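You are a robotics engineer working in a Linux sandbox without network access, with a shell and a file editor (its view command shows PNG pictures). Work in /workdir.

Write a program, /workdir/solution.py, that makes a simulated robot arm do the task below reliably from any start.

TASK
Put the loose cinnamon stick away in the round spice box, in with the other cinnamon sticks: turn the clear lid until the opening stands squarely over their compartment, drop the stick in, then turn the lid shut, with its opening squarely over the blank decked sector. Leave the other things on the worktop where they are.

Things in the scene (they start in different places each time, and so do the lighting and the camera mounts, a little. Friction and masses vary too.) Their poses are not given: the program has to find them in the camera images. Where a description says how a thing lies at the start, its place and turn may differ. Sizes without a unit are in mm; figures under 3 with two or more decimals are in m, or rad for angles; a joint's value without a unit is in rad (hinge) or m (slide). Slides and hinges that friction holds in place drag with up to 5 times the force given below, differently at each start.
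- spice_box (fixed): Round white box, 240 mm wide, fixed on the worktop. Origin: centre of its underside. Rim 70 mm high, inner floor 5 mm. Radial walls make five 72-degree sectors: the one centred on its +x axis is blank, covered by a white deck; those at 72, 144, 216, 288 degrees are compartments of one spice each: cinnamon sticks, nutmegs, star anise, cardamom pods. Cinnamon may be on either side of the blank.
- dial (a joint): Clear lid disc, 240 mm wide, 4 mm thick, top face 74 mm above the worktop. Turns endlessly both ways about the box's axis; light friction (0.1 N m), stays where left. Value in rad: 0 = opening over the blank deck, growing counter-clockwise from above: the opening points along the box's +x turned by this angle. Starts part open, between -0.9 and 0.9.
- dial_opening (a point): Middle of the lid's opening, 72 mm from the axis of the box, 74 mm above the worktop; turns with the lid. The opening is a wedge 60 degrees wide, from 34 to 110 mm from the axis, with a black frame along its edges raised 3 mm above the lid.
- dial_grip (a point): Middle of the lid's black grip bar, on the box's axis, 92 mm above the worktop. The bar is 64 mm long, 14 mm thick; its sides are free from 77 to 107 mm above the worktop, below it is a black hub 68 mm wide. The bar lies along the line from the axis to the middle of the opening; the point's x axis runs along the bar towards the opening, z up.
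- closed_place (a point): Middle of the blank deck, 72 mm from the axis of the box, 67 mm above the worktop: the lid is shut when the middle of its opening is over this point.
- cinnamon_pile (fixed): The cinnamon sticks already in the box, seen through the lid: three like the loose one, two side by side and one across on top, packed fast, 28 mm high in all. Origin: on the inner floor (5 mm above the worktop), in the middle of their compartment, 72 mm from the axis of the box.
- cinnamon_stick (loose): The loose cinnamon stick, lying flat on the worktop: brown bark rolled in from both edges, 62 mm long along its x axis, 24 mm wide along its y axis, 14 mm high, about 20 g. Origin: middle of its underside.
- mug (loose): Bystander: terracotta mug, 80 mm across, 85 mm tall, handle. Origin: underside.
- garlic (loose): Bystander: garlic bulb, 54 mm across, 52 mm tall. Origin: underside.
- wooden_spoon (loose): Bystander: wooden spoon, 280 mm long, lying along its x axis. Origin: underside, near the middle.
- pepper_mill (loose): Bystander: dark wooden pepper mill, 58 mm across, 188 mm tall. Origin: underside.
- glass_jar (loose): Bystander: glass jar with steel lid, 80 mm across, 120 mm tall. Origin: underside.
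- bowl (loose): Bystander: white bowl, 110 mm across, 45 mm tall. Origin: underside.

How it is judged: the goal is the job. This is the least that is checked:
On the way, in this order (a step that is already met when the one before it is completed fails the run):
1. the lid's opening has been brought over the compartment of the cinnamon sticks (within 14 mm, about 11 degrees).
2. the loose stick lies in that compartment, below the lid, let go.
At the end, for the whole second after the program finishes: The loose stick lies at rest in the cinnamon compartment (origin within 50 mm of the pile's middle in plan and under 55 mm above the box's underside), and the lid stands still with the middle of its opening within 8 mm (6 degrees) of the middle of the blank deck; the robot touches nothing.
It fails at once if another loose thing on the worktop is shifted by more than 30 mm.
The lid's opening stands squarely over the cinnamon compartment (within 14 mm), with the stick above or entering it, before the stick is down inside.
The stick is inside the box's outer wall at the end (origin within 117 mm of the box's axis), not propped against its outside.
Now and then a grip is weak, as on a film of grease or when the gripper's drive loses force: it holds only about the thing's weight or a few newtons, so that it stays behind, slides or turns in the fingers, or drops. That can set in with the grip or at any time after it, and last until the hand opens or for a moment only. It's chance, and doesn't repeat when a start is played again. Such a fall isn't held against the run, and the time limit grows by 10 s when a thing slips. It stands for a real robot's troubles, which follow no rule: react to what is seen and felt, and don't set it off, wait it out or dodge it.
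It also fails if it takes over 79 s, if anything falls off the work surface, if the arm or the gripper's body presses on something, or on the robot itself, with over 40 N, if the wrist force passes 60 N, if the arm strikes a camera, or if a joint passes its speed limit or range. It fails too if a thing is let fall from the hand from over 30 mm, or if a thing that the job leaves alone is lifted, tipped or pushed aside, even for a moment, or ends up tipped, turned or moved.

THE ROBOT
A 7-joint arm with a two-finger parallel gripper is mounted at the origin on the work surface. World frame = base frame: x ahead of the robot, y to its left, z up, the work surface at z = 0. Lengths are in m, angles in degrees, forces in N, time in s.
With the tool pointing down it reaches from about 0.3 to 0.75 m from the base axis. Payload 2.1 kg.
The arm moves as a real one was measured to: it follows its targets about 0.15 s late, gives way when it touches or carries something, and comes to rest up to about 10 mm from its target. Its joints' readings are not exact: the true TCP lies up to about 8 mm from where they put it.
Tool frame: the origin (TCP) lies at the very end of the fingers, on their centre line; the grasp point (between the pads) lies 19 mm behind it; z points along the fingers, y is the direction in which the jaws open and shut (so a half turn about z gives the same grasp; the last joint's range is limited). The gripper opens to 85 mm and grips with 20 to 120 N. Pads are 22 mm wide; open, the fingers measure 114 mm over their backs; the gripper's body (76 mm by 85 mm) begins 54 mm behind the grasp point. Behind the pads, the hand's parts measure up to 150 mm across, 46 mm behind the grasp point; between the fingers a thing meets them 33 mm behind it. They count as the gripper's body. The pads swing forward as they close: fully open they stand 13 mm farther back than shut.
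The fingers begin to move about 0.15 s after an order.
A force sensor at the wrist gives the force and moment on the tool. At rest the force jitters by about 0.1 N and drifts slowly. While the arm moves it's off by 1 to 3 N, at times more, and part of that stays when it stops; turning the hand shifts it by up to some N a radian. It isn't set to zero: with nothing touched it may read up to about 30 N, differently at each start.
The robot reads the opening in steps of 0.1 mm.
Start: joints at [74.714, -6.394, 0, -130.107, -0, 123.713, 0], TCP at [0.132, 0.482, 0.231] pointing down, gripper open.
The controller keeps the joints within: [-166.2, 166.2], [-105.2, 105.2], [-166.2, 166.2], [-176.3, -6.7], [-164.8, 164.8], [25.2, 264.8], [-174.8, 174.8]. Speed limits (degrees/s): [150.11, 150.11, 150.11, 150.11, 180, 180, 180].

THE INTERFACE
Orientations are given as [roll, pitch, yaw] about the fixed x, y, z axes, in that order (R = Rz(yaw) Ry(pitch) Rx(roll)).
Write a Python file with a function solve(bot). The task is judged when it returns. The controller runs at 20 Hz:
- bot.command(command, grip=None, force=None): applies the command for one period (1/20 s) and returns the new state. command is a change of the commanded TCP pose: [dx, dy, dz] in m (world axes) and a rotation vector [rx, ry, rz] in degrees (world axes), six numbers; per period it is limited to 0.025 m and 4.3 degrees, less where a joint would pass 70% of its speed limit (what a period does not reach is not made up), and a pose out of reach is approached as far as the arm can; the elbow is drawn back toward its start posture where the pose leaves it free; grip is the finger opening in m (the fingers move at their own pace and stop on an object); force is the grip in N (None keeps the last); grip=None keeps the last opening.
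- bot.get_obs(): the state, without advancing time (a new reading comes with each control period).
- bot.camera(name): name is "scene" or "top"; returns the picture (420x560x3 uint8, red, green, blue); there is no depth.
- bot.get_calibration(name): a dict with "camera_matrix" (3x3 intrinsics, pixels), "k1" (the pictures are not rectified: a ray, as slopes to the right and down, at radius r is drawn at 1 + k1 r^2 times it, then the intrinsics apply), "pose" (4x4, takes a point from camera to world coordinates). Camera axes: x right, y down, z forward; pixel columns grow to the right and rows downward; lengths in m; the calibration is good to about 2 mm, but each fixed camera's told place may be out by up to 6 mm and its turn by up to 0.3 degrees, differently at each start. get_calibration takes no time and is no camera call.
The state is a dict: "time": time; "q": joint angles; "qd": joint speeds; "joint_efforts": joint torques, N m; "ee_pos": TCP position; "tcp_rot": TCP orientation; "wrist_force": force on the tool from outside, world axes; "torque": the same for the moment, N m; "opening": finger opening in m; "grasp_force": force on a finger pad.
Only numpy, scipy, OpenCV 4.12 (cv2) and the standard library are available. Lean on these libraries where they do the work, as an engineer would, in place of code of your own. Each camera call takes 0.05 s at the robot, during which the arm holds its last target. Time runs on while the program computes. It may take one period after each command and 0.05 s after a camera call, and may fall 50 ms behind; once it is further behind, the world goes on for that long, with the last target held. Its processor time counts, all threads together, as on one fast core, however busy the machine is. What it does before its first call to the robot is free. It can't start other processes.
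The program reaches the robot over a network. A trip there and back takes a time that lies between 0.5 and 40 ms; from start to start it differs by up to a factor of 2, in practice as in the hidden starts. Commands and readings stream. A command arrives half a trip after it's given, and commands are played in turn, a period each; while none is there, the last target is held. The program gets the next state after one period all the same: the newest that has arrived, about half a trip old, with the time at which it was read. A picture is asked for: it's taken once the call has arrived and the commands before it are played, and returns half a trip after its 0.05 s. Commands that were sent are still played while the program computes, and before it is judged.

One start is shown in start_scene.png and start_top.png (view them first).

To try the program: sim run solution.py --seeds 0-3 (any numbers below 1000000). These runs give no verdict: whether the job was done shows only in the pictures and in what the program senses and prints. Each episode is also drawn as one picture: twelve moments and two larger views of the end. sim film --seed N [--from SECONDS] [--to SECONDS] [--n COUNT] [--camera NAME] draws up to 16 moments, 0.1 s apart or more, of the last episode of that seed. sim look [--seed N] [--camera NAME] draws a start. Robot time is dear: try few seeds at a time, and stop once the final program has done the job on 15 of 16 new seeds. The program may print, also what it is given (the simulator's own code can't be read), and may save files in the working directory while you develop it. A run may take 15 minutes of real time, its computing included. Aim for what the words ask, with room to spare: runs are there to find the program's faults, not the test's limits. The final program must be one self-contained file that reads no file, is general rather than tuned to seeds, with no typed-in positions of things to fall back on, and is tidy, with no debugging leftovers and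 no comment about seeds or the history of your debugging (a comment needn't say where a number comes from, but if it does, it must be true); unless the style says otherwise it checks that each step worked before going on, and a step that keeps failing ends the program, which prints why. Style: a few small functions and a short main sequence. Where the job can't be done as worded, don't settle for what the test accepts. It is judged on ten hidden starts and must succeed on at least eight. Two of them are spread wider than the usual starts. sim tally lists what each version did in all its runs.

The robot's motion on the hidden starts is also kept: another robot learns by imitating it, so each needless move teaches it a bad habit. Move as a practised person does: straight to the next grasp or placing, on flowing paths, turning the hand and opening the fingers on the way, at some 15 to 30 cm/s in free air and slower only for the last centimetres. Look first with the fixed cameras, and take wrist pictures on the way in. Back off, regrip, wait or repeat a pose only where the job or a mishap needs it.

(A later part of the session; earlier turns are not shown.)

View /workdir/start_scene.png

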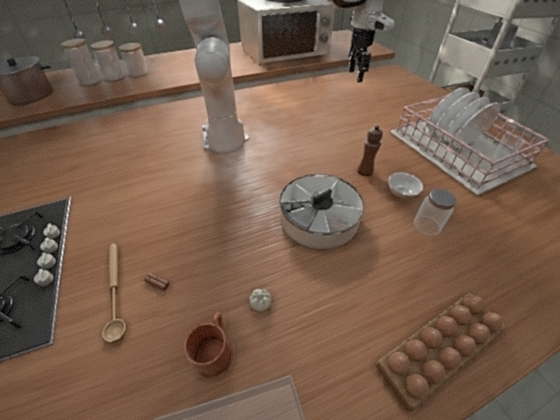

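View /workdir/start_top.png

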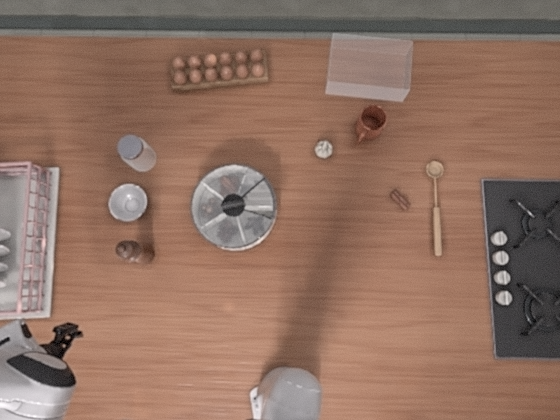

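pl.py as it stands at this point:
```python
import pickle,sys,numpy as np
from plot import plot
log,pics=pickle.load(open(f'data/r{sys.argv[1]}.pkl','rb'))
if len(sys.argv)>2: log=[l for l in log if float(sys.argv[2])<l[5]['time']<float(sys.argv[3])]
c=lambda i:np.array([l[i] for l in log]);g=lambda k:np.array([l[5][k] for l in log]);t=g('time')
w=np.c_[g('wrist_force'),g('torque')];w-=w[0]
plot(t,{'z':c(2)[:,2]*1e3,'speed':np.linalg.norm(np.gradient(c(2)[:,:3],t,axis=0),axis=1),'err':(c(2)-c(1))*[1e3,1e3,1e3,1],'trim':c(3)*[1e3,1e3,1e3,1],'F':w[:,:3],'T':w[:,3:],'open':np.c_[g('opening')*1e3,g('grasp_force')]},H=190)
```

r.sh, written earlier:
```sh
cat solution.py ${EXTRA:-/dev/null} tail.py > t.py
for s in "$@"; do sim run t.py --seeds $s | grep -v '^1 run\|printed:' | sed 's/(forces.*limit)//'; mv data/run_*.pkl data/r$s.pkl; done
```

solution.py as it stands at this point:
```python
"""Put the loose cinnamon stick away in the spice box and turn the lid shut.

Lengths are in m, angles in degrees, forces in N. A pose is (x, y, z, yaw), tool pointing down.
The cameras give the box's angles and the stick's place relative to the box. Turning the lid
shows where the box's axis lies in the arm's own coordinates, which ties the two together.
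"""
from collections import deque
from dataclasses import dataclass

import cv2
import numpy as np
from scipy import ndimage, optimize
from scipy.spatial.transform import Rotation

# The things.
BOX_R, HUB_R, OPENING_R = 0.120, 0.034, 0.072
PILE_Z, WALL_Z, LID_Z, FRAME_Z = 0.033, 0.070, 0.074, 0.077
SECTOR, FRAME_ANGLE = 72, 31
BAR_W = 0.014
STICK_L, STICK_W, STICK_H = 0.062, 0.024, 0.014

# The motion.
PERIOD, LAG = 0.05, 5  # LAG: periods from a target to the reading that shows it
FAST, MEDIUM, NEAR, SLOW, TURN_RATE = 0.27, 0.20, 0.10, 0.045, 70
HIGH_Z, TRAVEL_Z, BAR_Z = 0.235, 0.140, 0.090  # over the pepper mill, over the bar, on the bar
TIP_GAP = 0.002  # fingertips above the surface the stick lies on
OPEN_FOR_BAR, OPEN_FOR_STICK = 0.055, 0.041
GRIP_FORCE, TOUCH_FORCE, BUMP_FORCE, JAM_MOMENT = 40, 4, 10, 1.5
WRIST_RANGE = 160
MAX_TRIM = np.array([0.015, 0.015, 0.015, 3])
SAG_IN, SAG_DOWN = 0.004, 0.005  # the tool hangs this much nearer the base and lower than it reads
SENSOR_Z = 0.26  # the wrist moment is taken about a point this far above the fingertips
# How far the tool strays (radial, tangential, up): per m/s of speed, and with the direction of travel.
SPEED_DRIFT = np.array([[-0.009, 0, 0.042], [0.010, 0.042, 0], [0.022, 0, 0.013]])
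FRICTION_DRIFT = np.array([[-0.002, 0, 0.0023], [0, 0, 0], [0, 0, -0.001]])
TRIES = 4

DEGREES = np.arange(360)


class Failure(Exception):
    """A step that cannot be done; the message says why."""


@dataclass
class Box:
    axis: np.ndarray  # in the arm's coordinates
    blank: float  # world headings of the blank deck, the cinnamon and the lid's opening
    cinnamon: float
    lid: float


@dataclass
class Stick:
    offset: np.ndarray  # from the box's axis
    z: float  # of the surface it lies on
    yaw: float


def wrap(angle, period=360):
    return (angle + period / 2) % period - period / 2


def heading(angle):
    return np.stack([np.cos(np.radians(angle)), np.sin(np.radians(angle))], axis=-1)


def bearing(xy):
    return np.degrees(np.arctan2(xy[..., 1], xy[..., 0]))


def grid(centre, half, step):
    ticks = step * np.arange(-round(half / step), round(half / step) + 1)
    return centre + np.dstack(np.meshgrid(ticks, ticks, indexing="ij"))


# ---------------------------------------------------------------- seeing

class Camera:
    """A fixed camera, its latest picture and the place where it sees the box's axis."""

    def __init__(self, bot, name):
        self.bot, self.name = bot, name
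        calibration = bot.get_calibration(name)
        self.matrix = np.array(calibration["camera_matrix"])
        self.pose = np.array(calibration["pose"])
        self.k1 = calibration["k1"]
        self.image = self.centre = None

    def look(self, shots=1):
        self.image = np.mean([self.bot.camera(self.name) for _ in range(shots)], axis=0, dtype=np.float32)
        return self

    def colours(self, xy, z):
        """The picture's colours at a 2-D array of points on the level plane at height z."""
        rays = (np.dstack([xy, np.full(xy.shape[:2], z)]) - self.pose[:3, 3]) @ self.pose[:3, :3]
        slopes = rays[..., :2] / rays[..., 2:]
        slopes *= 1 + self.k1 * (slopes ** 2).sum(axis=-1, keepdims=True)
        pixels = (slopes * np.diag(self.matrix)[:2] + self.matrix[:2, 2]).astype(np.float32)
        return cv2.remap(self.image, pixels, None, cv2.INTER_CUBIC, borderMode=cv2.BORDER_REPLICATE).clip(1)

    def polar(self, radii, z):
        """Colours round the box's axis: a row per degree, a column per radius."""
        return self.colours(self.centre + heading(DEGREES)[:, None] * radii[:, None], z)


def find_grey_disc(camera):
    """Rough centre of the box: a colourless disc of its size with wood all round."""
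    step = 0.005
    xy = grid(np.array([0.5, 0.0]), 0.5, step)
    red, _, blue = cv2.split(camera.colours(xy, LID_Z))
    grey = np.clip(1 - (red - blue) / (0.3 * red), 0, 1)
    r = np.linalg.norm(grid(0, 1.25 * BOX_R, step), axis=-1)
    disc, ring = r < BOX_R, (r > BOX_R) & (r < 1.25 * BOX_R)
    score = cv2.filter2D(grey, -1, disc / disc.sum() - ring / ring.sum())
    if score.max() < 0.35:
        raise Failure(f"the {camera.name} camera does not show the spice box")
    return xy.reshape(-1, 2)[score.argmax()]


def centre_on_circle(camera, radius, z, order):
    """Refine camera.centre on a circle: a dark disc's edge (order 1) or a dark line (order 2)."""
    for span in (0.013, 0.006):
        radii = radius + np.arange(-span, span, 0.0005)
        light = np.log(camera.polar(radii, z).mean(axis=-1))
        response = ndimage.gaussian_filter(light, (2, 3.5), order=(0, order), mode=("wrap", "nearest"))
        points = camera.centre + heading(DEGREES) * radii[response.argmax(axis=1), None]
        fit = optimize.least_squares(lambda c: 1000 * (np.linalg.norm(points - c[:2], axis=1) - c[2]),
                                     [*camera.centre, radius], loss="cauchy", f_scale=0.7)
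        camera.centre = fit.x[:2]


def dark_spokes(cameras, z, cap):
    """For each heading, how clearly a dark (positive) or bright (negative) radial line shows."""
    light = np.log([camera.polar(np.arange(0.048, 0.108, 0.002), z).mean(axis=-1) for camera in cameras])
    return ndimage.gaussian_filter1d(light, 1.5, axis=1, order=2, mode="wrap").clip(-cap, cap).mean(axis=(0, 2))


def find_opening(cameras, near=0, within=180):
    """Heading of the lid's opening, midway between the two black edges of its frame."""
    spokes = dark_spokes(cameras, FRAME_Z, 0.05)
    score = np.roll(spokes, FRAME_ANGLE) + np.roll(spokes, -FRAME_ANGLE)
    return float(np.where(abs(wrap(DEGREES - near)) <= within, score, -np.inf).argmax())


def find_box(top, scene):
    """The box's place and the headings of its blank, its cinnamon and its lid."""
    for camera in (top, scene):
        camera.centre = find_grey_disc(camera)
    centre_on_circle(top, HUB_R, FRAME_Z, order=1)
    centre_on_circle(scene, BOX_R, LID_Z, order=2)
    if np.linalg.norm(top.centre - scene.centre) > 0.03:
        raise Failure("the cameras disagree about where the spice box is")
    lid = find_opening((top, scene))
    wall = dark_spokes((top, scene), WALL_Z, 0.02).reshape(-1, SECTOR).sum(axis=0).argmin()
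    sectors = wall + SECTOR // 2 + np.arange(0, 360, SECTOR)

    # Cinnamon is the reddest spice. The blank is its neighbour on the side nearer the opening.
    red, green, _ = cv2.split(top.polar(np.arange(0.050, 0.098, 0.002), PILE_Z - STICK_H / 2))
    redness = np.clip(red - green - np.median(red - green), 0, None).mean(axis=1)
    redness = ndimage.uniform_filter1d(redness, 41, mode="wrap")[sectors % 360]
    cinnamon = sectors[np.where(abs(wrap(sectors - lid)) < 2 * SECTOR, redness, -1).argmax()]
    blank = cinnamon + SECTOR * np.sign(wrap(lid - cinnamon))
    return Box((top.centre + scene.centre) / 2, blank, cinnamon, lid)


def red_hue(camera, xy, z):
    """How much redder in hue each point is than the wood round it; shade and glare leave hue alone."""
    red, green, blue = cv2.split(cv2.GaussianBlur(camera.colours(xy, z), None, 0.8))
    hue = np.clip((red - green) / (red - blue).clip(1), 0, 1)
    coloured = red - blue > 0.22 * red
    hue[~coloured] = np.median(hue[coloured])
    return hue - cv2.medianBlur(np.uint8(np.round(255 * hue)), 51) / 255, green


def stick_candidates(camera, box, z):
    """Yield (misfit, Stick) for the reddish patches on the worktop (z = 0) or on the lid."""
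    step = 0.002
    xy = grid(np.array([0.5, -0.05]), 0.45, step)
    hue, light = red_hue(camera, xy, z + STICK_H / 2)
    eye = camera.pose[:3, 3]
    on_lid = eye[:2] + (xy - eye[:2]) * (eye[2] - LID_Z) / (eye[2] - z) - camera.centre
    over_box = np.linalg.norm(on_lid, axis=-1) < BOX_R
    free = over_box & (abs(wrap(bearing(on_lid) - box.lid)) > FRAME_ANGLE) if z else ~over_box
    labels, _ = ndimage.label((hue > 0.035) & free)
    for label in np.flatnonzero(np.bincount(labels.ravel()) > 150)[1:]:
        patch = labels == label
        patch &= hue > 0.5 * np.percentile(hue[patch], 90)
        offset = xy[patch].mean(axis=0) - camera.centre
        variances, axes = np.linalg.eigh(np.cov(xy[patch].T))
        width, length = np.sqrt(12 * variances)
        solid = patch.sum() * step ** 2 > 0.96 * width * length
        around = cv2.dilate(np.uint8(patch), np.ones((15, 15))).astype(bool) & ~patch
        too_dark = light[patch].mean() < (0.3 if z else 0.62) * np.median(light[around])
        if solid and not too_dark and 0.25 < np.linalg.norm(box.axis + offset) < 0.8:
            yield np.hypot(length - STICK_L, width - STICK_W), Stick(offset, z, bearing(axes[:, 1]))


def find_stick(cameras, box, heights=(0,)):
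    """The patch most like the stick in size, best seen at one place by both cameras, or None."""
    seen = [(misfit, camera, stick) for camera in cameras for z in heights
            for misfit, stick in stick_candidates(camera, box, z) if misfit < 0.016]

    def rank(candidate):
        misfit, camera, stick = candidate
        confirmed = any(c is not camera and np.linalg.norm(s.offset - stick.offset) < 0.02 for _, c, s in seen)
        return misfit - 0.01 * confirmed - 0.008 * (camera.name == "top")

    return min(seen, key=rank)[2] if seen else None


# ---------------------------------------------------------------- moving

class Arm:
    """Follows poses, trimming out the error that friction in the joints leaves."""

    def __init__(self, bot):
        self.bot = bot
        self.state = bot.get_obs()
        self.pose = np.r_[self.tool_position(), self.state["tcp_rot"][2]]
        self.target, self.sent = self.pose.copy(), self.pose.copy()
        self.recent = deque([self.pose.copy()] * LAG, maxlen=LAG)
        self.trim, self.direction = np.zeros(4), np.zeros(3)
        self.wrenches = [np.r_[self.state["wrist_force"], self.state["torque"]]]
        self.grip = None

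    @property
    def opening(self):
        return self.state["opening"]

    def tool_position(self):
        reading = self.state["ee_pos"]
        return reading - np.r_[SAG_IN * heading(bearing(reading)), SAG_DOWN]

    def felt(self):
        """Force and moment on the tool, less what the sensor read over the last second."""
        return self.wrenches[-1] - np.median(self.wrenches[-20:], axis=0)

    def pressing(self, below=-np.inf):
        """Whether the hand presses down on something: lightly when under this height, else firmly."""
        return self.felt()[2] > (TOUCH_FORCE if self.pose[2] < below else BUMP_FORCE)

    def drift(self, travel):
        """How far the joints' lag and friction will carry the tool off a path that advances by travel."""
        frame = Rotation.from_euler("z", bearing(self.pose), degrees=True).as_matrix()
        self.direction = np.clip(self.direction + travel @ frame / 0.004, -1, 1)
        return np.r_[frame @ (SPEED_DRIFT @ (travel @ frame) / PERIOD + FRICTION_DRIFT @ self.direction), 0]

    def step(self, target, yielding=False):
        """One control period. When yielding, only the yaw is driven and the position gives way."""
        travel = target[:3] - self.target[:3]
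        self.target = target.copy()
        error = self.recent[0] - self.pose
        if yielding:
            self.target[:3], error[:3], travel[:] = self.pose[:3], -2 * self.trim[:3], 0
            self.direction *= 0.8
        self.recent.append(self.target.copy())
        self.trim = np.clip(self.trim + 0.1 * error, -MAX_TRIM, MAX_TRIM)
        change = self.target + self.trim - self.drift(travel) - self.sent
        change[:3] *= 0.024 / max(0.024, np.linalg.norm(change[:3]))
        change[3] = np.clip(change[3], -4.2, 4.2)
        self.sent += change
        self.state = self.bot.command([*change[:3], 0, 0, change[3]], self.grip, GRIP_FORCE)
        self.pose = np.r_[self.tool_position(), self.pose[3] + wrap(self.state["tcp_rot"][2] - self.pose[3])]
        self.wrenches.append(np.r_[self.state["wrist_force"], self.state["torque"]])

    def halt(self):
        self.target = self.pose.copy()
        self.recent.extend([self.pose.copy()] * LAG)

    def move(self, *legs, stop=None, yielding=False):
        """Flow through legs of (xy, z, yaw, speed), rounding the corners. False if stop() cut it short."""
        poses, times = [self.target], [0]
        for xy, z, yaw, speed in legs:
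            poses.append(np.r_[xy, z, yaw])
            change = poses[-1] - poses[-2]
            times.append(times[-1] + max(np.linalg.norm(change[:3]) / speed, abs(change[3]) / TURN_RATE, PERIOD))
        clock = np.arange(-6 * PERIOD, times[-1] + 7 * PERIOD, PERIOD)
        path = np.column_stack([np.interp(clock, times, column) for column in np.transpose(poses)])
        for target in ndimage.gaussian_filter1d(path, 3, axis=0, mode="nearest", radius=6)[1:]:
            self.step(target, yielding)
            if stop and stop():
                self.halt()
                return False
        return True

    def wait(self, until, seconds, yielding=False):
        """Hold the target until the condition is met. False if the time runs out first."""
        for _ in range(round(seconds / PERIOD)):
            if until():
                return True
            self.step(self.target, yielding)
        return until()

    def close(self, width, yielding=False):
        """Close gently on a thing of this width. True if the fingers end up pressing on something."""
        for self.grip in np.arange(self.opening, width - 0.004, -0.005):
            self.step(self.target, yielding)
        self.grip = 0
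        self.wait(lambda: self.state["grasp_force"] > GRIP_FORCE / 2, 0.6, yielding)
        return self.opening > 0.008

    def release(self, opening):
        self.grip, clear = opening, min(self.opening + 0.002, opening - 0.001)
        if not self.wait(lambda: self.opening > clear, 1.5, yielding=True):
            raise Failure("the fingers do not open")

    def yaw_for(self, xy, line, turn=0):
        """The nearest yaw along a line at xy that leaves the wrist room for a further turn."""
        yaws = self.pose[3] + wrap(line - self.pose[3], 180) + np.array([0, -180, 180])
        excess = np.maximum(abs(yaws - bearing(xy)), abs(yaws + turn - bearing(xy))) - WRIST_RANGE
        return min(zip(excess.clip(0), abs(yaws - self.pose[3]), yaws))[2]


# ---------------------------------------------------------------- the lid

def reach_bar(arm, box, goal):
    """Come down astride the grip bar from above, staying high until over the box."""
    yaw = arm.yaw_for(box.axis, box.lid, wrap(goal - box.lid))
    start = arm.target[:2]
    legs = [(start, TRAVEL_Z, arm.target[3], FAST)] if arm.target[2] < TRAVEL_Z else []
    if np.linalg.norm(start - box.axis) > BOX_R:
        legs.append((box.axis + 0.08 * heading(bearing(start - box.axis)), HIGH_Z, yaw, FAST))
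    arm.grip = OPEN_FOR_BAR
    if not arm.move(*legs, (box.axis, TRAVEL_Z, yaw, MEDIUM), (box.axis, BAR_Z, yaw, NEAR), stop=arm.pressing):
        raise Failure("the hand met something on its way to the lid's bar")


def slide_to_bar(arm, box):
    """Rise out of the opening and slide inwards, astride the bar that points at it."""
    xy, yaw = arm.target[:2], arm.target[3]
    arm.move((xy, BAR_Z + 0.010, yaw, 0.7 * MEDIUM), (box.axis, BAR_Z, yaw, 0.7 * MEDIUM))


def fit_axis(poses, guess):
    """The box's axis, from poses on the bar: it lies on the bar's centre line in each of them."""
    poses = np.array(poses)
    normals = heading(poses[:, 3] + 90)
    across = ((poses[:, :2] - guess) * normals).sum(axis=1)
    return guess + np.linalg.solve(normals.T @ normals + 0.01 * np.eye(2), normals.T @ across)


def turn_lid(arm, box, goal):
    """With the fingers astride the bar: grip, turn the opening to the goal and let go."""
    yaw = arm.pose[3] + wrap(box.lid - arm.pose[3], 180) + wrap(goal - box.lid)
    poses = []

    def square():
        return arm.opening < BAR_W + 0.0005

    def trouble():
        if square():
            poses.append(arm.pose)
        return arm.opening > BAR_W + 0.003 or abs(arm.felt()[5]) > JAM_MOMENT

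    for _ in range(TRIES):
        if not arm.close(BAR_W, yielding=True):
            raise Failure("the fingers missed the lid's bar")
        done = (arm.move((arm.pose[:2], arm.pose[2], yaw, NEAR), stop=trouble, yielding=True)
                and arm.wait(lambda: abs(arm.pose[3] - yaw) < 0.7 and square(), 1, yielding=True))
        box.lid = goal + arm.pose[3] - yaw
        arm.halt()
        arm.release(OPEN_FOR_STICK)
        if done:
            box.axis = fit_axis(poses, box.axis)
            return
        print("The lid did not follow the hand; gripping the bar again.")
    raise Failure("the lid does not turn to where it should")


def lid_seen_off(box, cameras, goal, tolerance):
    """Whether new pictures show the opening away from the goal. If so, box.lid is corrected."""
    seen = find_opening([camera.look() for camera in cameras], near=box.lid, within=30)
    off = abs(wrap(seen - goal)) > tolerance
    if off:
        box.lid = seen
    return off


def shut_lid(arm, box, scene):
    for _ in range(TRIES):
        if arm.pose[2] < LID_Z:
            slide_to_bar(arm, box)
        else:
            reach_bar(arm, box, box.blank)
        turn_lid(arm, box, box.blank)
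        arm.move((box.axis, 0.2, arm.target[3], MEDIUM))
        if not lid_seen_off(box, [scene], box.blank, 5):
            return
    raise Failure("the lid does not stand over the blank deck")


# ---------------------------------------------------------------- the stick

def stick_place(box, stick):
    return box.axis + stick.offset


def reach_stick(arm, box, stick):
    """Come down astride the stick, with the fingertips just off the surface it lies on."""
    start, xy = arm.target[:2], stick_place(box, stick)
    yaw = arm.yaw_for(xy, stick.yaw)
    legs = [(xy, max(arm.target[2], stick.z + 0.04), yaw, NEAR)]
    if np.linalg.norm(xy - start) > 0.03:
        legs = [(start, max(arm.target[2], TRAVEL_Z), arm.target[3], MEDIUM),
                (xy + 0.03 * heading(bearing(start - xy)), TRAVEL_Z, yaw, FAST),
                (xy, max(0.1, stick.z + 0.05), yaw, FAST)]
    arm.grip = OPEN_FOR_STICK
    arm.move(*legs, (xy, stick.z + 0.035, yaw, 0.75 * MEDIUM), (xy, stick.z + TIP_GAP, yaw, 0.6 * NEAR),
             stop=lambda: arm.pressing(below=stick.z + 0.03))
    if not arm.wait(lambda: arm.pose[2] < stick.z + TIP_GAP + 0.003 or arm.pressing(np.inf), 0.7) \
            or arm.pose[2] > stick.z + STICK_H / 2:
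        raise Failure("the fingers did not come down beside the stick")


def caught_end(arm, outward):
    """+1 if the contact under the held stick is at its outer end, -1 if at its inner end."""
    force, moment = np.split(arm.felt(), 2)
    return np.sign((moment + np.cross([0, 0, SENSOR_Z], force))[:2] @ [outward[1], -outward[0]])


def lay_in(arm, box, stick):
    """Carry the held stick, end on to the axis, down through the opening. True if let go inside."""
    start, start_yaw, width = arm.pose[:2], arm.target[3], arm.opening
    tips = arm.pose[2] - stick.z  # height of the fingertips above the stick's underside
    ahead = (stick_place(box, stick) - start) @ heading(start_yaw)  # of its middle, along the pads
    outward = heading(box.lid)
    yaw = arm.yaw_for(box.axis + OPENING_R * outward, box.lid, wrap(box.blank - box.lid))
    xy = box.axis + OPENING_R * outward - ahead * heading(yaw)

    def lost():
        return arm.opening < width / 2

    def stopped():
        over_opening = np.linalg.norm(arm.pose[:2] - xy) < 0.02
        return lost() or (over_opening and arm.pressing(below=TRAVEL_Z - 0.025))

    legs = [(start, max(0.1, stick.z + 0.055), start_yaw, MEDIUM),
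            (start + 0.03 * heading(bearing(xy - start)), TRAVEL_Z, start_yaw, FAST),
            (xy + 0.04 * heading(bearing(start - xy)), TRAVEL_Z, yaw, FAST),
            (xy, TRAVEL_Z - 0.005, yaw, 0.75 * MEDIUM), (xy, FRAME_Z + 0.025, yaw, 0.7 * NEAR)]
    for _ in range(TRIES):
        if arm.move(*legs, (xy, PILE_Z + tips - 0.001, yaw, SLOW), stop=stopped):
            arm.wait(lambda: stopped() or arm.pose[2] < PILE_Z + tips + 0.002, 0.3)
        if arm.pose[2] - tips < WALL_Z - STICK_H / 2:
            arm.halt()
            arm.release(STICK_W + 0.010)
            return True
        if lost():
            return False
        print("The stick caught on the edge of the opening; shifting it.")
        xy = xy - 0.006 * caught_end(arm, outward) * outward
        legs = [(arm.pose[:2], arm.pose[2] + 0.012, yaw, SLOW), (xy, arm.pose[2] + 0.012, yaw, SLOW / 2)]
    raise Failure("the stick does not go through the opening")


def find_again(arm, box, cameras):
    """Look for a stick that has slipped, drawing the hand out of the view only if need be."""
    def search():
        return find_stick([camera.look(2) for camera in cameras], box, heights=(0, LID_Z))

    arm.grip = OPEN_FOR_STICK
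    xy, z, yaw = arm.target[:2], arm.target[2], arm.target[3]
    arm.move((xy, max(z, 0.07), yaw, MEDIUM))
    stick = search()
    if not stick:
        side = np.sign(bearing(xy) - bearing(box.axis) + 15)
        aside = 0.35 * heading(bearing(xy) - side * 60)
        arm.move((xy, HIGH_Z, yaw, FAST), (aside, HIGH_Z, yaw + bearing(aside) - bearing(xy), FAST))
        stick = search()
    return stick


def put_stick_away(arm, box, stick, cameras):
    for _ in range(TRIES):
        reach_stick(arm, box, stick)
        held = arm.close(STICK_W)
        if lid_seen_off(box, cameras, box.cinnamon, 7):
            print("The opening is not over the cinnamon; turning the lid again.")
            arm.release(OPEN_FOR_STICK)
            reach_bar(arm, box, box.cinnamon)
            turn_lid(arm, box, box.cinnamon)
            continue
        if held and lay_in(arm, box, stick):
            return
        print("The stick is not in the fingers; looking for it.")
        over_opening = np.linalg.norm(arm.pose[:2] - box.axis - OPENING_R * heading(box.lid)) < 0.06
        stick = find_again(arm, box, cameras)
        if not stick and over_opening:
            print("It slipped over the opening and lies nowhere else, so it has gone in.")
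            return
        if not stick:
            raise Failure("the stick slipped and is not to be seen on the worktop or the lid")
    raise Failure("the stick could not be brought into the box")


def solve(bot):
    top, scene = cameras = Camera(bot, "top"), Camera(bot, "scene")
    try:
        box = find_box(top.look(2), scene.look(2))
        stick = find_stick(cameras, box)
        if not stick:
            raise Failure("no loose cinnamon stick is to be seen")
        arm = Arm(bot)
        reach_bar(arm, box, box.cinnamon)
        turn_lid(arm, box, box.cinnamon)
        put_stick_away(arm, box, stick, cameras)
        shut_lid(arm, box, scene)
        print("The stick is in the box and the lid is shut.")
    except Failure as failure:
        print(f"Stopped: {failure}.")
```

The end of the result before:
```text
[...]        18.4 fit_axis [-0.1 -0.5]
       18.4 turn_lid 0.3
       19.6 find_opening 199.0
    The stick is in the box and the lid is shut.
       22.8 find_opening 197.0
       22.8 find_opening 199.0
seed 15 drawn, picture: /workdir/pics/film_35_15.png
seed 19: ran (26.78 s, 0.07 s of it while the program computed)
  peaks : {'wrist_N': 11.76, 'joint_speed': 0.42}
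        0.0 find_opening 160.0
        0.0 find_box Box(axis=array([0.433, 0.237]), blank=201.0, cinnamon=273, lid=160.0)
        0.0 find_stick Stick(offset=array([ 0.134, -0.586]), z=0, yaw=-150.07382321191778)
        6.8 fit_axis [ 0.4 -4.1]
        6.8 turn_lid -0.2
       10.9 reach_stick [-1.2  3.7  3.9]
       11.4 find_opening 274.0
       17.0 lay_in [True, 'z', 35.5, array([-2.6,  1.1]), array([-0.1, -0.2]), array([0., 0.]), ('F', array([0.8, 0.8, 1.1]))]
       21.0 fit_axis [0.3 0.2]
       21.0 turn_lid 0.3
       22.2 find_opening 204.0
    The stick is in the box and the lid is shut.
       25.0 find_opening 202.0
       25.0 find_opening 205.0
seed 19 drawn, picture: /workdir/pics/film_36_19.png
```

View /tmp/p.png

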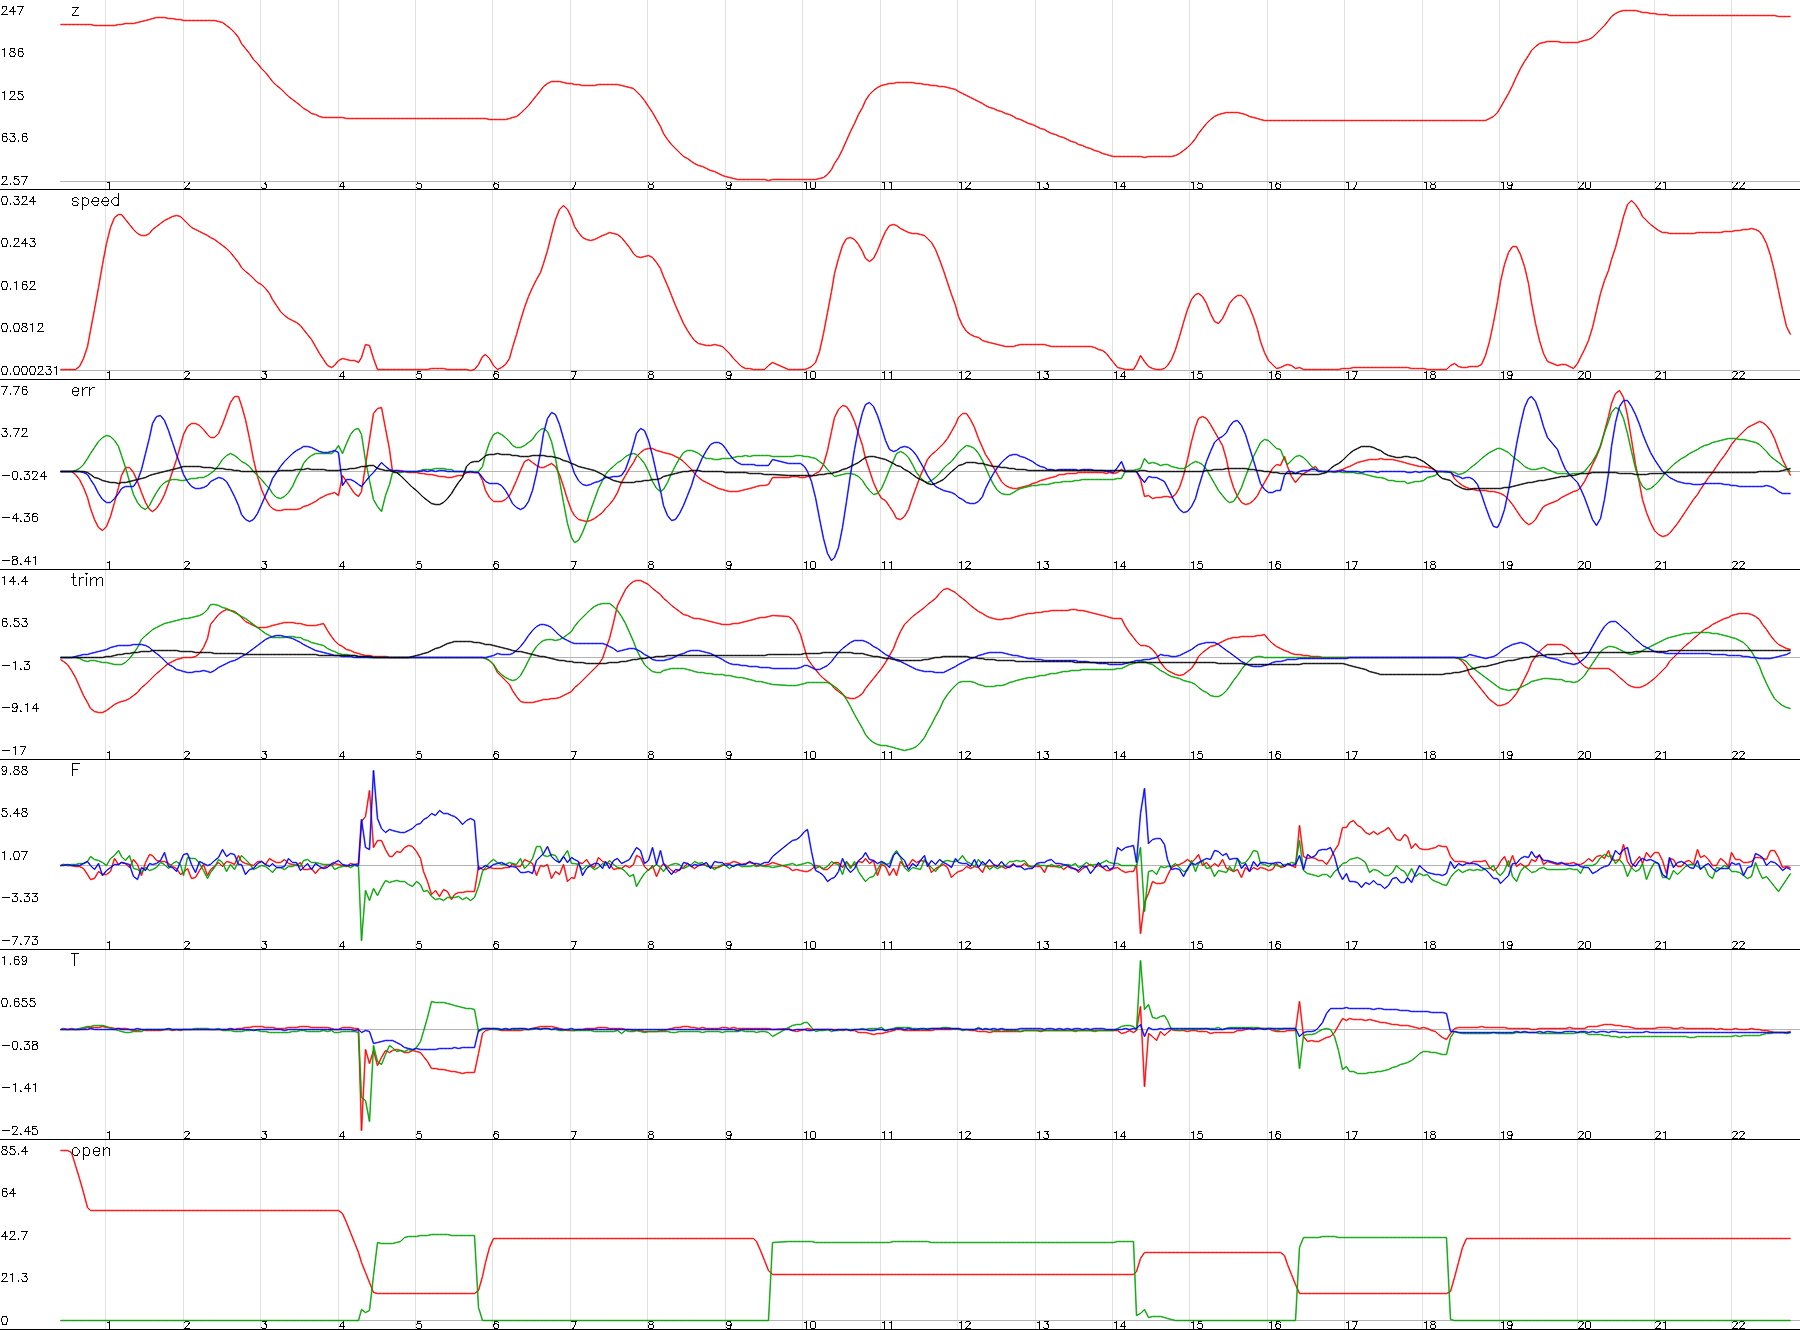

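```bash
cd /workdir; cat > off2.py <<'E'
import pickle,numpy as np,solution as S
class B:
    def __init__(s,d):s.d=d;s.k=0
    def get_calibration(s,n):return s.d[n]
    def camera(s,n):s.k+=1;return s.d['im'][n][s.k%len(s.d['im'][n])]
def pk(sc,near):
    n=len(sc);i=np.where(abs(S.wrap(np.arange(n)-near,n))<10,sc,-9).argmax();a,b,c=sc[i-1],sc[i],sc[(i+1)%n];return i+.5*(a-c)/(a-2*b+c)
R=[];W=[]
for i in range(20):
    b=B(pickle.load(open(f'data/s{i}.pkl','rb')));top,sc=S.Camera(b,'top').look(2),S.Camera(b,'scene').look(2);box=S.find_box(top,sc)
    def o(c,z):s=S.dark_spokes([c],z,.05);return pk(np.roll(s,31)+np.roll(s,-31),box.lid)
    R.append([S.wrap(o(sc,z)-o(top,.075)) for z in(.071,.073,.074,.075,.077)])
    W.append([S.wrap(pk(-S.dark_spokes([c],.07,.02).reshape(5,72).sum(0),box.blank+36)-box.blank-36,72) for c in(top,sc)])
print(np.round(R,1).T,np.mean(R,0),np.std(R,0),np.round(W,1).T,sep='\n')
E
python3 off2.py
```

```text
[[ 0.4  0.9 -1.9  3.4 -1.9 -1.5 -3.  -3.3  1.4  1.7 -2.9  0.8 -2.3 -2.5
   0.6 -1.3 -1.8 -1.1 -3.1  1. ]
 [ 0.2  0.8 -1.   2.6 -0.8 -0.8 -2.1 -2.   0.2  1.  -2.   1.1 -1.8  1.1
   1.3 -0.1 -0.9 -0.7 -1.8  1.3]
 [ 0.1  0.6 -0.3  1.8 -0.4 -0.7 -1.6 -1.3 -0.5  0.9 -1.3  1.1 -1.1  1.5
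   1.6  0.7 -0.6 -0.3 -1.1  1.5]
 [ 0.1  0.4 -0.1  1.6  0.3 -0.1 -1.1 -0.5 -1.2  0.8 -0.9  1.1  3.   1.4
   2.   1.3 -0.2 -0.  -0.5  1.8]
 [ 0.1  0.4  1.2  0.4  1.3  0.7  0.   1.2 -2.6  0.6  0.2  1.9  3.4  1.5
   2.9  2.6  0.6  0.6  0.9  2. ]]
[-0.8148298  -0.22360217  0.03590662  0.46410807  0.99400111]
[1.8867601  1.33537761 1.07315727 1.10136247 1.23759549]
[[ 0.3 -0.5  0.7  0.4 -0.3 -0.1 -0.1  0.  -0.4 -0.4  0.4  0.4  0.5 -0.1
  -0.6  0.1 -0.2  0.  -0.2  0.5]
 [ 0.5  0.5 -0.4  0.5 -0.2  0.4 -0.1 -0.3 -0.6 -0.2  0.4 -0.5  0.4 -0.
   0.2  0.2 -1.2  1.  -0.5  0.3]]
```

```bash
cd /workdir; sed -i 's/dark_spokes(cameras, FRAME_Z, 0.05)/dark_spokes(cameras, LID_Z, 0.05)/; s/arm.release(STICK_W + 0.010)/arm.release(STICK_W + 0.008)/' solution.py
for d in 0.010 -0.010; do cat > inj.py <<E

_fs=find_stick
def find_stick(*a,**k):
    s=_fs(*a,**k);s.offset=s.offset+$d*heading(s.yaw);return s
E
EXTRA=inj.py bash r.sh 5 8 | grep -v 'find_\|fit_axis\|drawn'; done;  python3 pl.py 8 10 22
```

View /tmp/p.png

```text
seed 5: ran (15.22 s, 0.06 s of it while the program computed)
  peaks : {'wrist_N': 10.03, 'joint_speed': 0.39}
        6.3 turn_lid 0.6
       10.0 reach_stick [-1.3  1.2  3.7]
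    The stick caught on the edge of the opening; shifting it.
       13.7 caught_end (-1.0, array([-2.562,  0.267, 10.925,  0.6  ,  0.438,  0.102]), array([-0.851, -0.525]), array([ 0.566,  0.143,  0.108, 31.389]))
    The stick caught on the edge of the opening; shifting it.
       13.8 caught_end (-1.0, array([-1.731, -0.743,  9.826,  0.075,  0.261,  0.03 ]), array([-0.851, -0.525]), array([ 0.566,  0.143,  0.108, 31.405]))
    The stick caught on the edge of the opening; shifting it.
       13.8 caught_end (-1.0, array([-1.648,  0.119,  9.796,  0.388,  0.217,  0.056]), array([-0.851, -0.525]), array([ 0.566,  0.143,  0.108, 31.411]))
    The stick caught on the edge of the opening; shifting it.
       13.9 caught_end (-1.0, array([-2.298, -0.473,  9.555,  0.191,  0.392,  0.062]), array([-0.851, -0.525]), array([ 0.566,  0.143,  0.108, 31.427]))
    Stopped: the stick does not go through the opening.
seed 8: ran (16.75 s, 0.17 s of it while the program computed)
  peaks : {'wrist_N': 10.8, 'joint_speed': 0.42}
        6.8 turn_lid -0.1
       10.7 reach_stick [-1.2  1.   3.4]
    The stick caught on the edge of the opening; shifting it.
       15.3 caught_end (1.0, array([-1.138, -0.025,  7.937,  0.021,  0.829,  0.034]), array([-0.997,  0.072]), array([ 0.431,  0.2  ,  0.077, -4.529]))
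    The stick caught on the edge of the opening; shifting it.
       15.3 caught_end (1.0, array([-2.238, -0.316, 11.233,  0.094,  1.195,  0.025]), array([-0.997,  0.072]), array([ 0.432,  0.2  ,  0.077, -4.516]))
    The stick caught on the edge of the opening; shifting it.
       15.4 caught_end (1.0, array([-1.837, -0.542, 11.041, -0.026,  1.026,  0.034]), array([-0.997,  0.072]), array([ 0.432,  0.2  ,  0.077, -4.472]))
    The stick caught on the edge of the opening; shifting it.
       15.4 caught_end (1.0, array([-1.969, -0.702,  9.998, -0.065,  1.089,  0.05 ]), array([-0.997,  0.072]), array([ 0.432,  0.2  ,  0.077, -4.44 ]))
    Stopped: the stick does not go through the opening.
seed 5: ran (15.77 s, 0.05 s of it while the program computed)
  peaks : {'wrist_N': 9.8, 'joint_speed': 0.39}
        6.3 turn_lid 0.6
        9.9 reach_stick [-0.9  1.1  3.6]
    The stick caught on the edge of the opening; shifting it.
       14.3 caught_end (1.0, array([-1.4  , -0.074, 10.187, -0.287,  0.913, -0.03 ]), array([-0.851, -0.525]), array([ 0.563,  0.142,  0.078, 31.375]))
    The stick caught on the edge of the opening; shifting it.
       14.3 caught_end (1.0, array([-1.045, -0.387,  9.858, -0.34 ,  0.757, -0.016]), array([-0.851, -0.525]), array([ 0.563,  0.142,  0.078, 31.391]))
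    The stick caught on the edge of the opening; shifting it.
       14.4 caught_end (1.0, array([-1.232,  0.13 ,  9.534, -0.168,  0.791, -0.039]), array([-0.851, -0.525]), array([ 0.563,  0.142,  0.078, 31.399]))
    The stick caught on the edge of the opening; shifting it.
       14.4 caught_end (1.0, array([-1.282, -0.035,  9.439, -0.25 ,  0.839, -0.024]), array([-0.851, -0.525]), array([ 0.563,  0.142,  0.078, 31.418]))
    Stopped: the stick does not go through the opening.
seed 8: ran (24.91 s, 0.16 s of it while the program computed)
  peaks : {'wrist_N': 10.64, 'joint_speed': 0.41}
        6.8 turn_lid -0.2
       10.7 reach_stick [-1.2  1.1  3.3]
    The stick caught on the edge of the opening; shifting it.
       14.5 caught_end (-1.0, array([-3.04 , -0.279, 12.125, -0.105,  0.466, -0.019]), array([-0.997,  0.072]), array([ 0.435,  0.204,  0.117, -5.66 ]))
    The stick caught on the edge of the opening; shifting it.
       14.6 caught_end (-1.0, array([-2.045,  0.105, 10.008, -0.034,  0.28 , -0.012]), array([-0.997,  0.072]), array([ 0.437,  0.204,  0.118, -5.596]))
       18.3 lay_in [True, 'z', 42.2, array([4.1, 0.4]), array([ 1.1, -0.9]), array([-0.2, -0.4]), ('F', array([ 3. ,  1.6, 12.1]))]
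       22.3 turn_lid 0.2
    The stick is in the box and the lid is shut.
```

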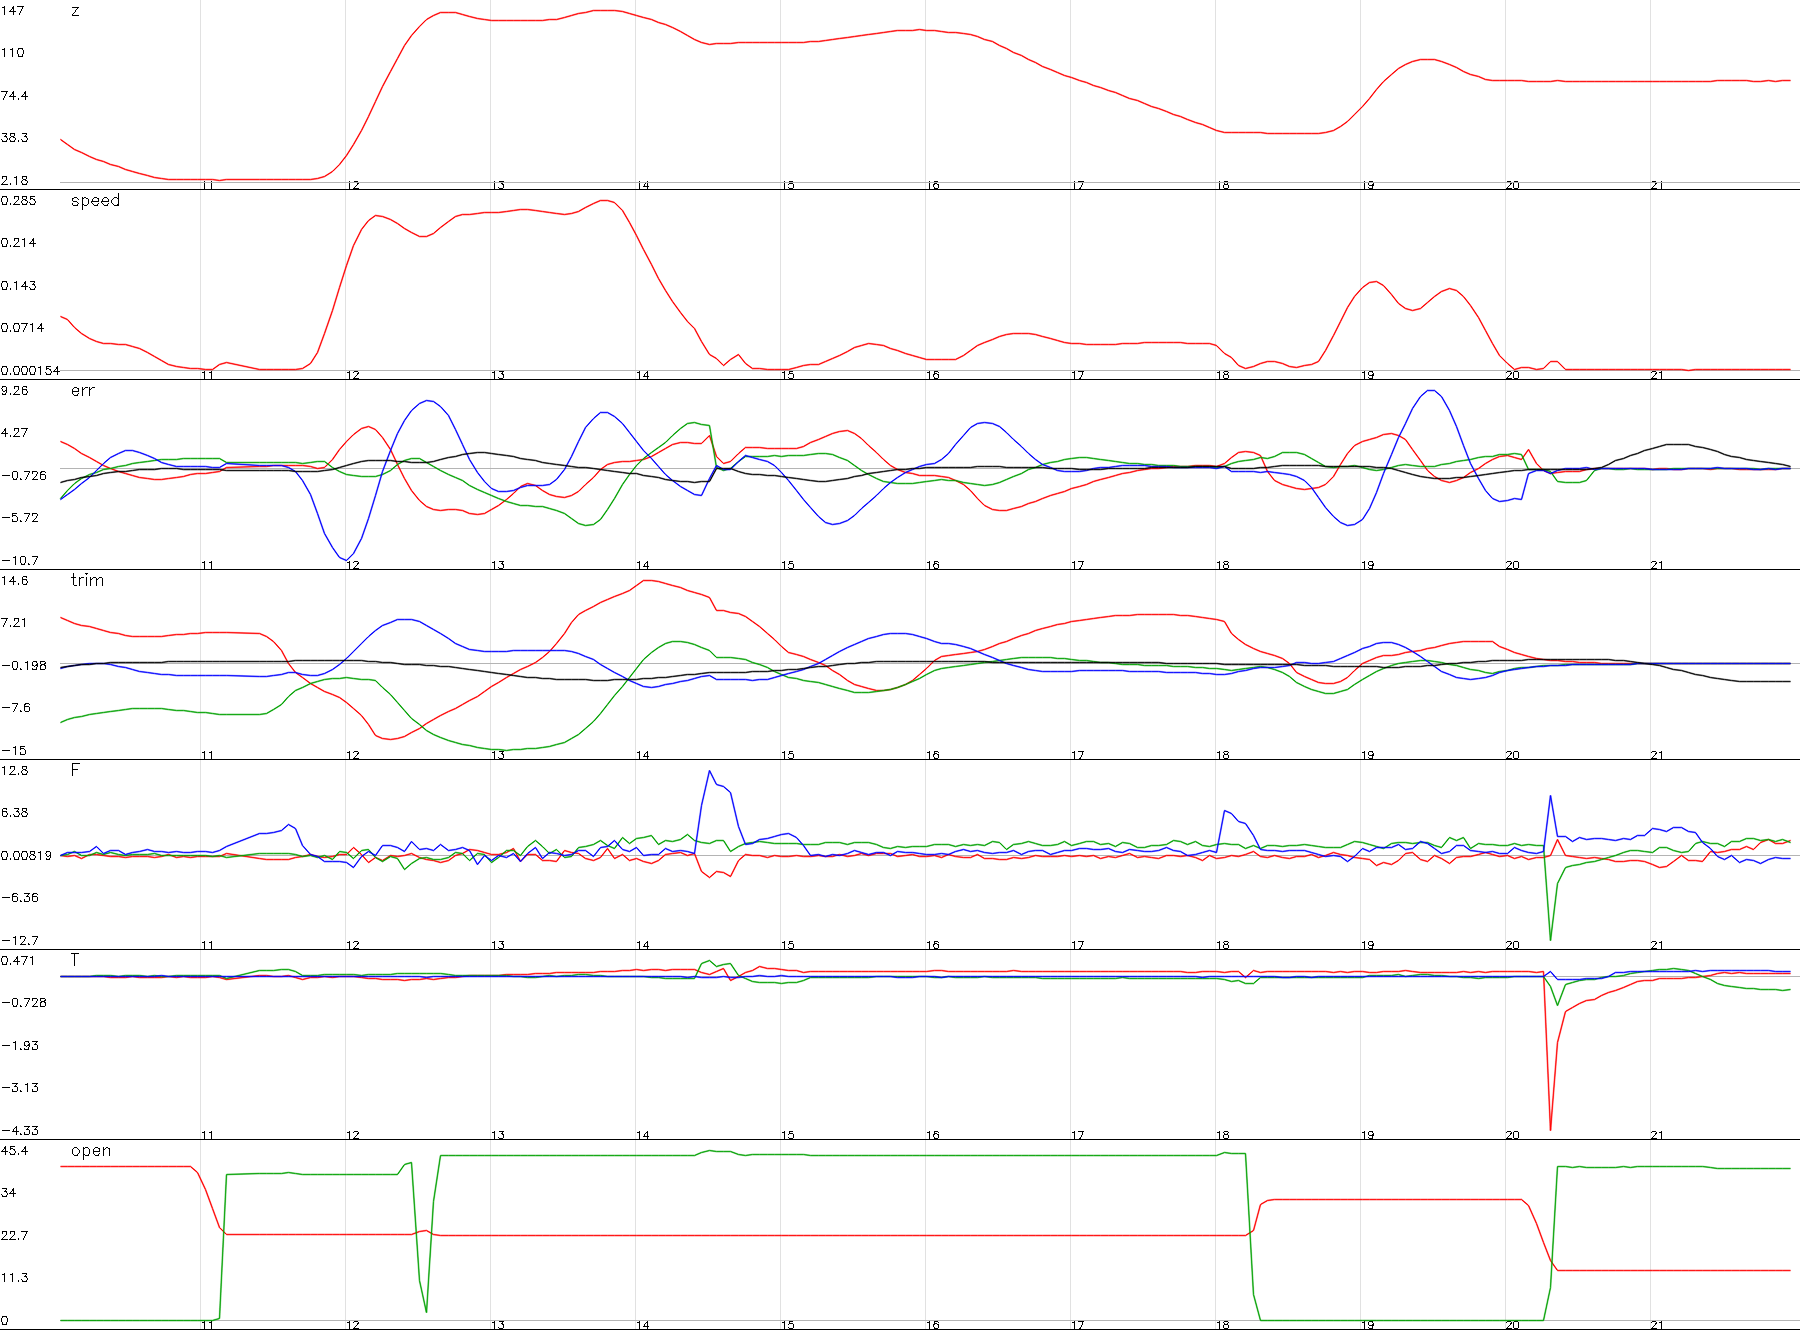

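```bash
cd /workdir; python3 - <<'E'
s=open('solution.py').read()
old='''        legs = [(arm.pose[:2], arm.pose[2] + 0.012, yaw, SLOW), (xy, arm.pose[2] + 0.012, yaw, SLOW / 2)]
'''
assert old in s
s=s.replace(old,'''        clear = arm.pose[2] + 0.012
        arm.move((arm.pose[:2], clear, yaw, NEAR), (xy, clear, yaw, SLOW))
        legs = []
''')
open('solution.py','w').write(s)
E
for d in 0.010 -0.010; do cat > inj.py <<E

_fs=find_stick
def find_stick(*a,**k):
    s=_fs(*a,**k);s.offset=s.offset+$d*heading(s.yaw);return s
E
EXTRA=inj.py bash r.sh 5 | grep -v 'find_\|fit_axis\|drawn'; done
mk(){ cat > inj.py <<E

_li=lay_in;_n=[0]
def lay_in(arm,box,stick):
    st=arm.step
    def step(t,y=False):
        r=np.linalg.norm(arm.pose[:2]-box.axis);z=arm.pose[2]
        if _n[0]==0 and ($1):_n[0]=1;print('DROP',arm.pose,r)
        if 0<_n[0]<6:arm.grip=.034 if _n[0]<5 else 0;_n[0]+=1
        st(t,y)
    arm.step=step
    return _li(arm,box,stick)
E
echo "== $1"; EXTRA=inj.py bash r.sh $2 | grep -v 'find_op\|find_box\|fit_axis'; }
mk "z>.006" 3; mk "r<.36 and z>.1" 6; mk "r<.15" 1; mk "r<.09 and z<.115" 9
```

```text
seed 5: ran (24.12 s, 0.12 s of it while the program computed)
  peaks : {'wrist_N': 10.05, 'joint_speed': 0.4}
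        6.4 turn_lid 0.6
       10.1 reach_stick [-1.3  1.3  3.7]
    The stick caught on the edge of the opening; shifting it.
       13.8 caught_end (-1.0, array([-2.519,  0.255, 10.926,  0.622,  0.433,  0.111]), array([-0.851, -0.525]), array([ 0.566,  0.143,  0.108, 31.392]))
       17.4 lay_in [True, 'z', 35.7, array([ 5.6, -1.3]), array([ 1. , -0.4]), array([-0.1, -0. ]), ('F', array([ 2.5,  1.6, 10.9]))]
       21.5 turn_lid -0.2
    The stick is in the box and the lid is shut.
seed 5: ran (23.87 s, 0.18 s of it while the program computed)
  peaks : {'wrist_N': 9.73, 'joint_speed': 0.4}
        6.5 turn_lid 0.6
       10.1 reach_stick [-0.9  1.1  3.6]
    The stick caught on the edge of the opening; shifting it.
       14.3 caught_end (1.0, array([-0.819,  0.443,  7.996, -0.109,  0.667, -0.036]), array([-0.851, -0.525]), array([ 0.563,  0.142,  0.082, 31.36 ]))
       17.3 lay_in [True, 'z', 37.7, array([-0.8,  0.5]), array([ 3.2, -0.3]), array([ 1.2, -0.1]), ('F', array([ 2.6,  1.1, 10.1]))]
       21.3 turn_lid -0.2
    The stick is in the box and the lid is shut.
== z>.006
seed 3: stopped at 10.31 s: the program stopped with an error, or used up its computing time (10.31 s, 0.09 s of it while the program computed)
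  peaks : {'wrist_N': 7.14, 'joint_speed': 0.24}
    Traceback (most recent call last):
      File "/workdir/t.py", line 560, in solve
        try:_solve(bot)
            ~~~~~~^^^^^
      File "/workdir/t.py", line 509, in solve
        put_stick_away(arm, box, stick, cameras)
        ~~~~~~~~~~~~~~^^^^^^^^^^^^^^^^^^^^^^^^^^
      File "/workdir/t.py", line 486, in put_stick_away
        if held and lay_in(arm, box, stick):
                    ~~~~~~^^^^^^^^^^^^^^^^^
      File "/workdir/t.py", line 540, in g
        k0=len(_log);r=f(*a,**k);t=_log[-1][5]['time'] if _log else 0
                       ~^^^^^^^^
      File "/workdir/t.py", line 524, in lay_in
        return _li(arm,box,stick)
      File "/workdir/t.py", line 443, in lay_in
        if arm.move(*legs, (xy, PILE_Z + tips - 0.001, yaw, SLOW), stop=stopped):
           ~~~~~~~~^^^^^^^^^^^^^^^^^^^^^^^^^^^^^^^^^^^^^^^^^^^^^^^^^^^^^^^^^^^^^
      File "/workdir/t.py", line 281, in move
        self.step(target, yielding)
        ~~~~~~~~~^^^^^^^^^^^^^^^^^^
      File "/workdir/t.py", line 521, in step
        if 0<_n[0]<6:arm.grip=.034 if _n[0]<5 else 0;_n[0]+=1
           ^^^^^^^^^
    TypeError: '<' not supported between instances of 'int' and 'str'
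        0.0 find_stick Stick(offset=array([-0.065, -0.512]), z=0, yaw=89.4685520601324)
        5.8 turn_lid -0.4
        9.7 reach_stick [-0.3  2.1  4.4]
seed 3 drawn, picture: /workdir/pics/film_43_3.png
== r<.36 and z>.1
seed 6: stopped at 10.36 s: the program stopped with an error, or used up its computing time (10.36 s, 0.07 s of it while the program computed)
  peaks : {'wrist_N': 9.05, 'joint_speed': 0.34}
    Traceback (most recent call last):
      File "/workdir/t.py", line 560, in solve
        try:_solve(bot)
            ~~~~~~^^^^^
      File "/workdir/t.py", line 509, in solve
        put_stick_away(arm, box, stick, cameras)
        ~~~~~~~~~~~~~~^^^^^^^^^^^^^^^^^^^^^^^^^^
      File "/workdir/t.py", line 486, in put_stick_away
        if held and lay_in(arm, box, stick):
                    ~~~~~~^^^^^^^^^^^^^^^^^
      File "/workdir/t.py", line 540, in g
        k0=len(_log);r=f(*a,**k);t=_log[-1][5]['time'] if _log else 0
                       ~^^^^^^^^
      File "/workdir/t.py", line 524, in lay_in
        return _li(arm,box,stick)
      File "/workdir/t.py", line 443, in lay_in
        if arm.move(*legs, (xy, PILE_Z + tips - 0.001, yaw, SLOW), stop=stopped):
           ~~~~~~~~^^^^^^^^^^^^^^^^^^^^^^^^^^^^^^^^^^^^^^^^^^^^^^^^^^^^^^^^^^^^^
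      File "/workdir/t.py", line 281, in move
        self.step(target, yielding)
        ~~~~~~~~~^^^^^^^^^^^^^^^^^^
      File "/workdir/t.py", line 521, in step
        if 0<_n[0]<6:arm.grip=.034 if _n[0]<5 else 0;_n[0]+=1
           ^^^^^^^^^
    TypeError: '<' not supported between instances of 'int' and 'str'
        0.0 find_stick Stick(offset=array([ 0.004, -0.45 ]), z=0, yaw=109.32940899790579)
        6.1 turn_lid 0.6
        9.7 reach_stick [-1.8  2.6  3.8]
seed 6 drawn, picture: /workdir/pics/film_44_6.png
== r<.15
seed 1: stopped at 10.07 s: the program stopped with an error, or used up its computing time (10.07 s, 0.12 s of it while the program computed)
  peaks : {'wrist_N': 6.5, 'joint_speed': 0.41}
    Traceback (most recent call last):
      File "/workdir/t.py", line 560, in solve
        try:_solve(bot)
            ~~~~~~^^^^^
      File "/workdir/t.py", line 509, in solve
        put_stick_away(arm, box, stick, cameras)
        ~~~~~~~~~~~~~~^^^^^^^^^^^^^^^^^^^^^^^^^^
      File "/workdir/t.py", line 486, in put_stick_away
        if held and lay_in(arm, box, stick):
                    ~~~~~~^^^^^^^^^^^^^^^^^
      File "/workdir/t.py", line 540, in g
        k0=len(_log);r=f(*a,**k);t=_log[-1][5]['time'] if _log else 0
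                       ~^^^^^^^^
      File "/workdir/t.py", line 524, in lay_in
        return _li(arm,box,stick)
      File "/workdir/t.py", line 443, in lay_in
        if arm.move(*legs, (xy, PILE_Z + tips - 0.001, yaw, SLOW), stop=stopped):
           ~~~~~~~~^^^^^^^^^^^^^^^^^^^^^^^^^^^^^^^^^^^^^^^^^^^^^^^^^^^^^^^^^^^^^
      File "/workdir/t.py", line 281, in move
        self.step(target, yielding)
        ~~~~~~~~~^^^^^^^^^^^^^^^^^^
      File "/workdir/t.py", line 521, in step
        if 0<_n[0]<6:arm.grip=.034 if _n[0]<5 else 0;_n[0]+=1
           ^^^^^^^^^
    TypeError: '<' not supported between instances of 'int' and 'str'
        0.0 find_stick Stick(offset=array([ 0.088, -0.195]), z=0, yaw=84.34722759029687)
        6.7 turn_lid -0.1
        9.5 reach_stick [-2.9  0.6  4.1]
seed 1 drawn, picture: /workdir/pics/film_45_1.png
== r<.09 and z<.115
seed 9: stopped at 11.22 s: the program stopped with an error, or used up its computing time (11.22 s)
  peaks : {'wrist_N': 11.22, 'joint_speed': 0.4}
    Traceback (most recent call last):
      File "/workdir/t.py", line 560, in solve
        try:_solve(bot)
            ~~~~~~^^^^^
      File "/workdir/t.py", line 509, in solve
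        put_stick_away(arm, box, stick, cameras)
        ~~~~~~~~~~~~~~^^^^^^^^^^^^^^^^^^^^^^^^^^
      File "/workdir/t.py", line 486, in put_stick_away
        if held and lay_in(arm, box, stick):
                    ~~~~~~^^^^^^^^^^^^^^^^^
      File "/workdir/t.py", line 540, in g
        k0=len(_log);r=f(*a,**k);t=_log[-1][5]['time'] if _log else 0
                       ~^^^^^^^^
      File "/workdir/t.py", line 524, in lay_in
        return _li(arm,box,stick)
      File "/workdir/t.py", line 443, in lay_in
        if arm.move(*legs, (xy, PILE_Z + tips - 0.001, yaw, SLOW), stop=stopped):
           ~~~~~~~~^^^^^^^^^^^^^^^^^^^^^^^^^^^^^^^^^^^^^^^^^^^^^^^^^^^^^^^^^^^^^
      File "/workdir/t.py", line 281, in move
        self.step(target, yielding)
        ~~~~~~~~~^^^^^^^^^^^^^^^^^^
      File "/workdir/t.py", line 521, in step
        if 0<_n[0]<6:arm.grip=.034 if _n[0]<5 else 0;_n[0]+=1
           ^^^^^^^^^
    TypeError: '<' not supported between instances of 'int' and 'str'
        0.0 find_stick Stick(offset=array([-0.157, -0.402]), z=0, yaw=56.78256099946289)
        7.0 turn_lid 0.2
       10.6 reach_stick [-1.3  1.1  3.4]
seed 9 drawn, picture: /workdir/pics/film_46_9.png
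```

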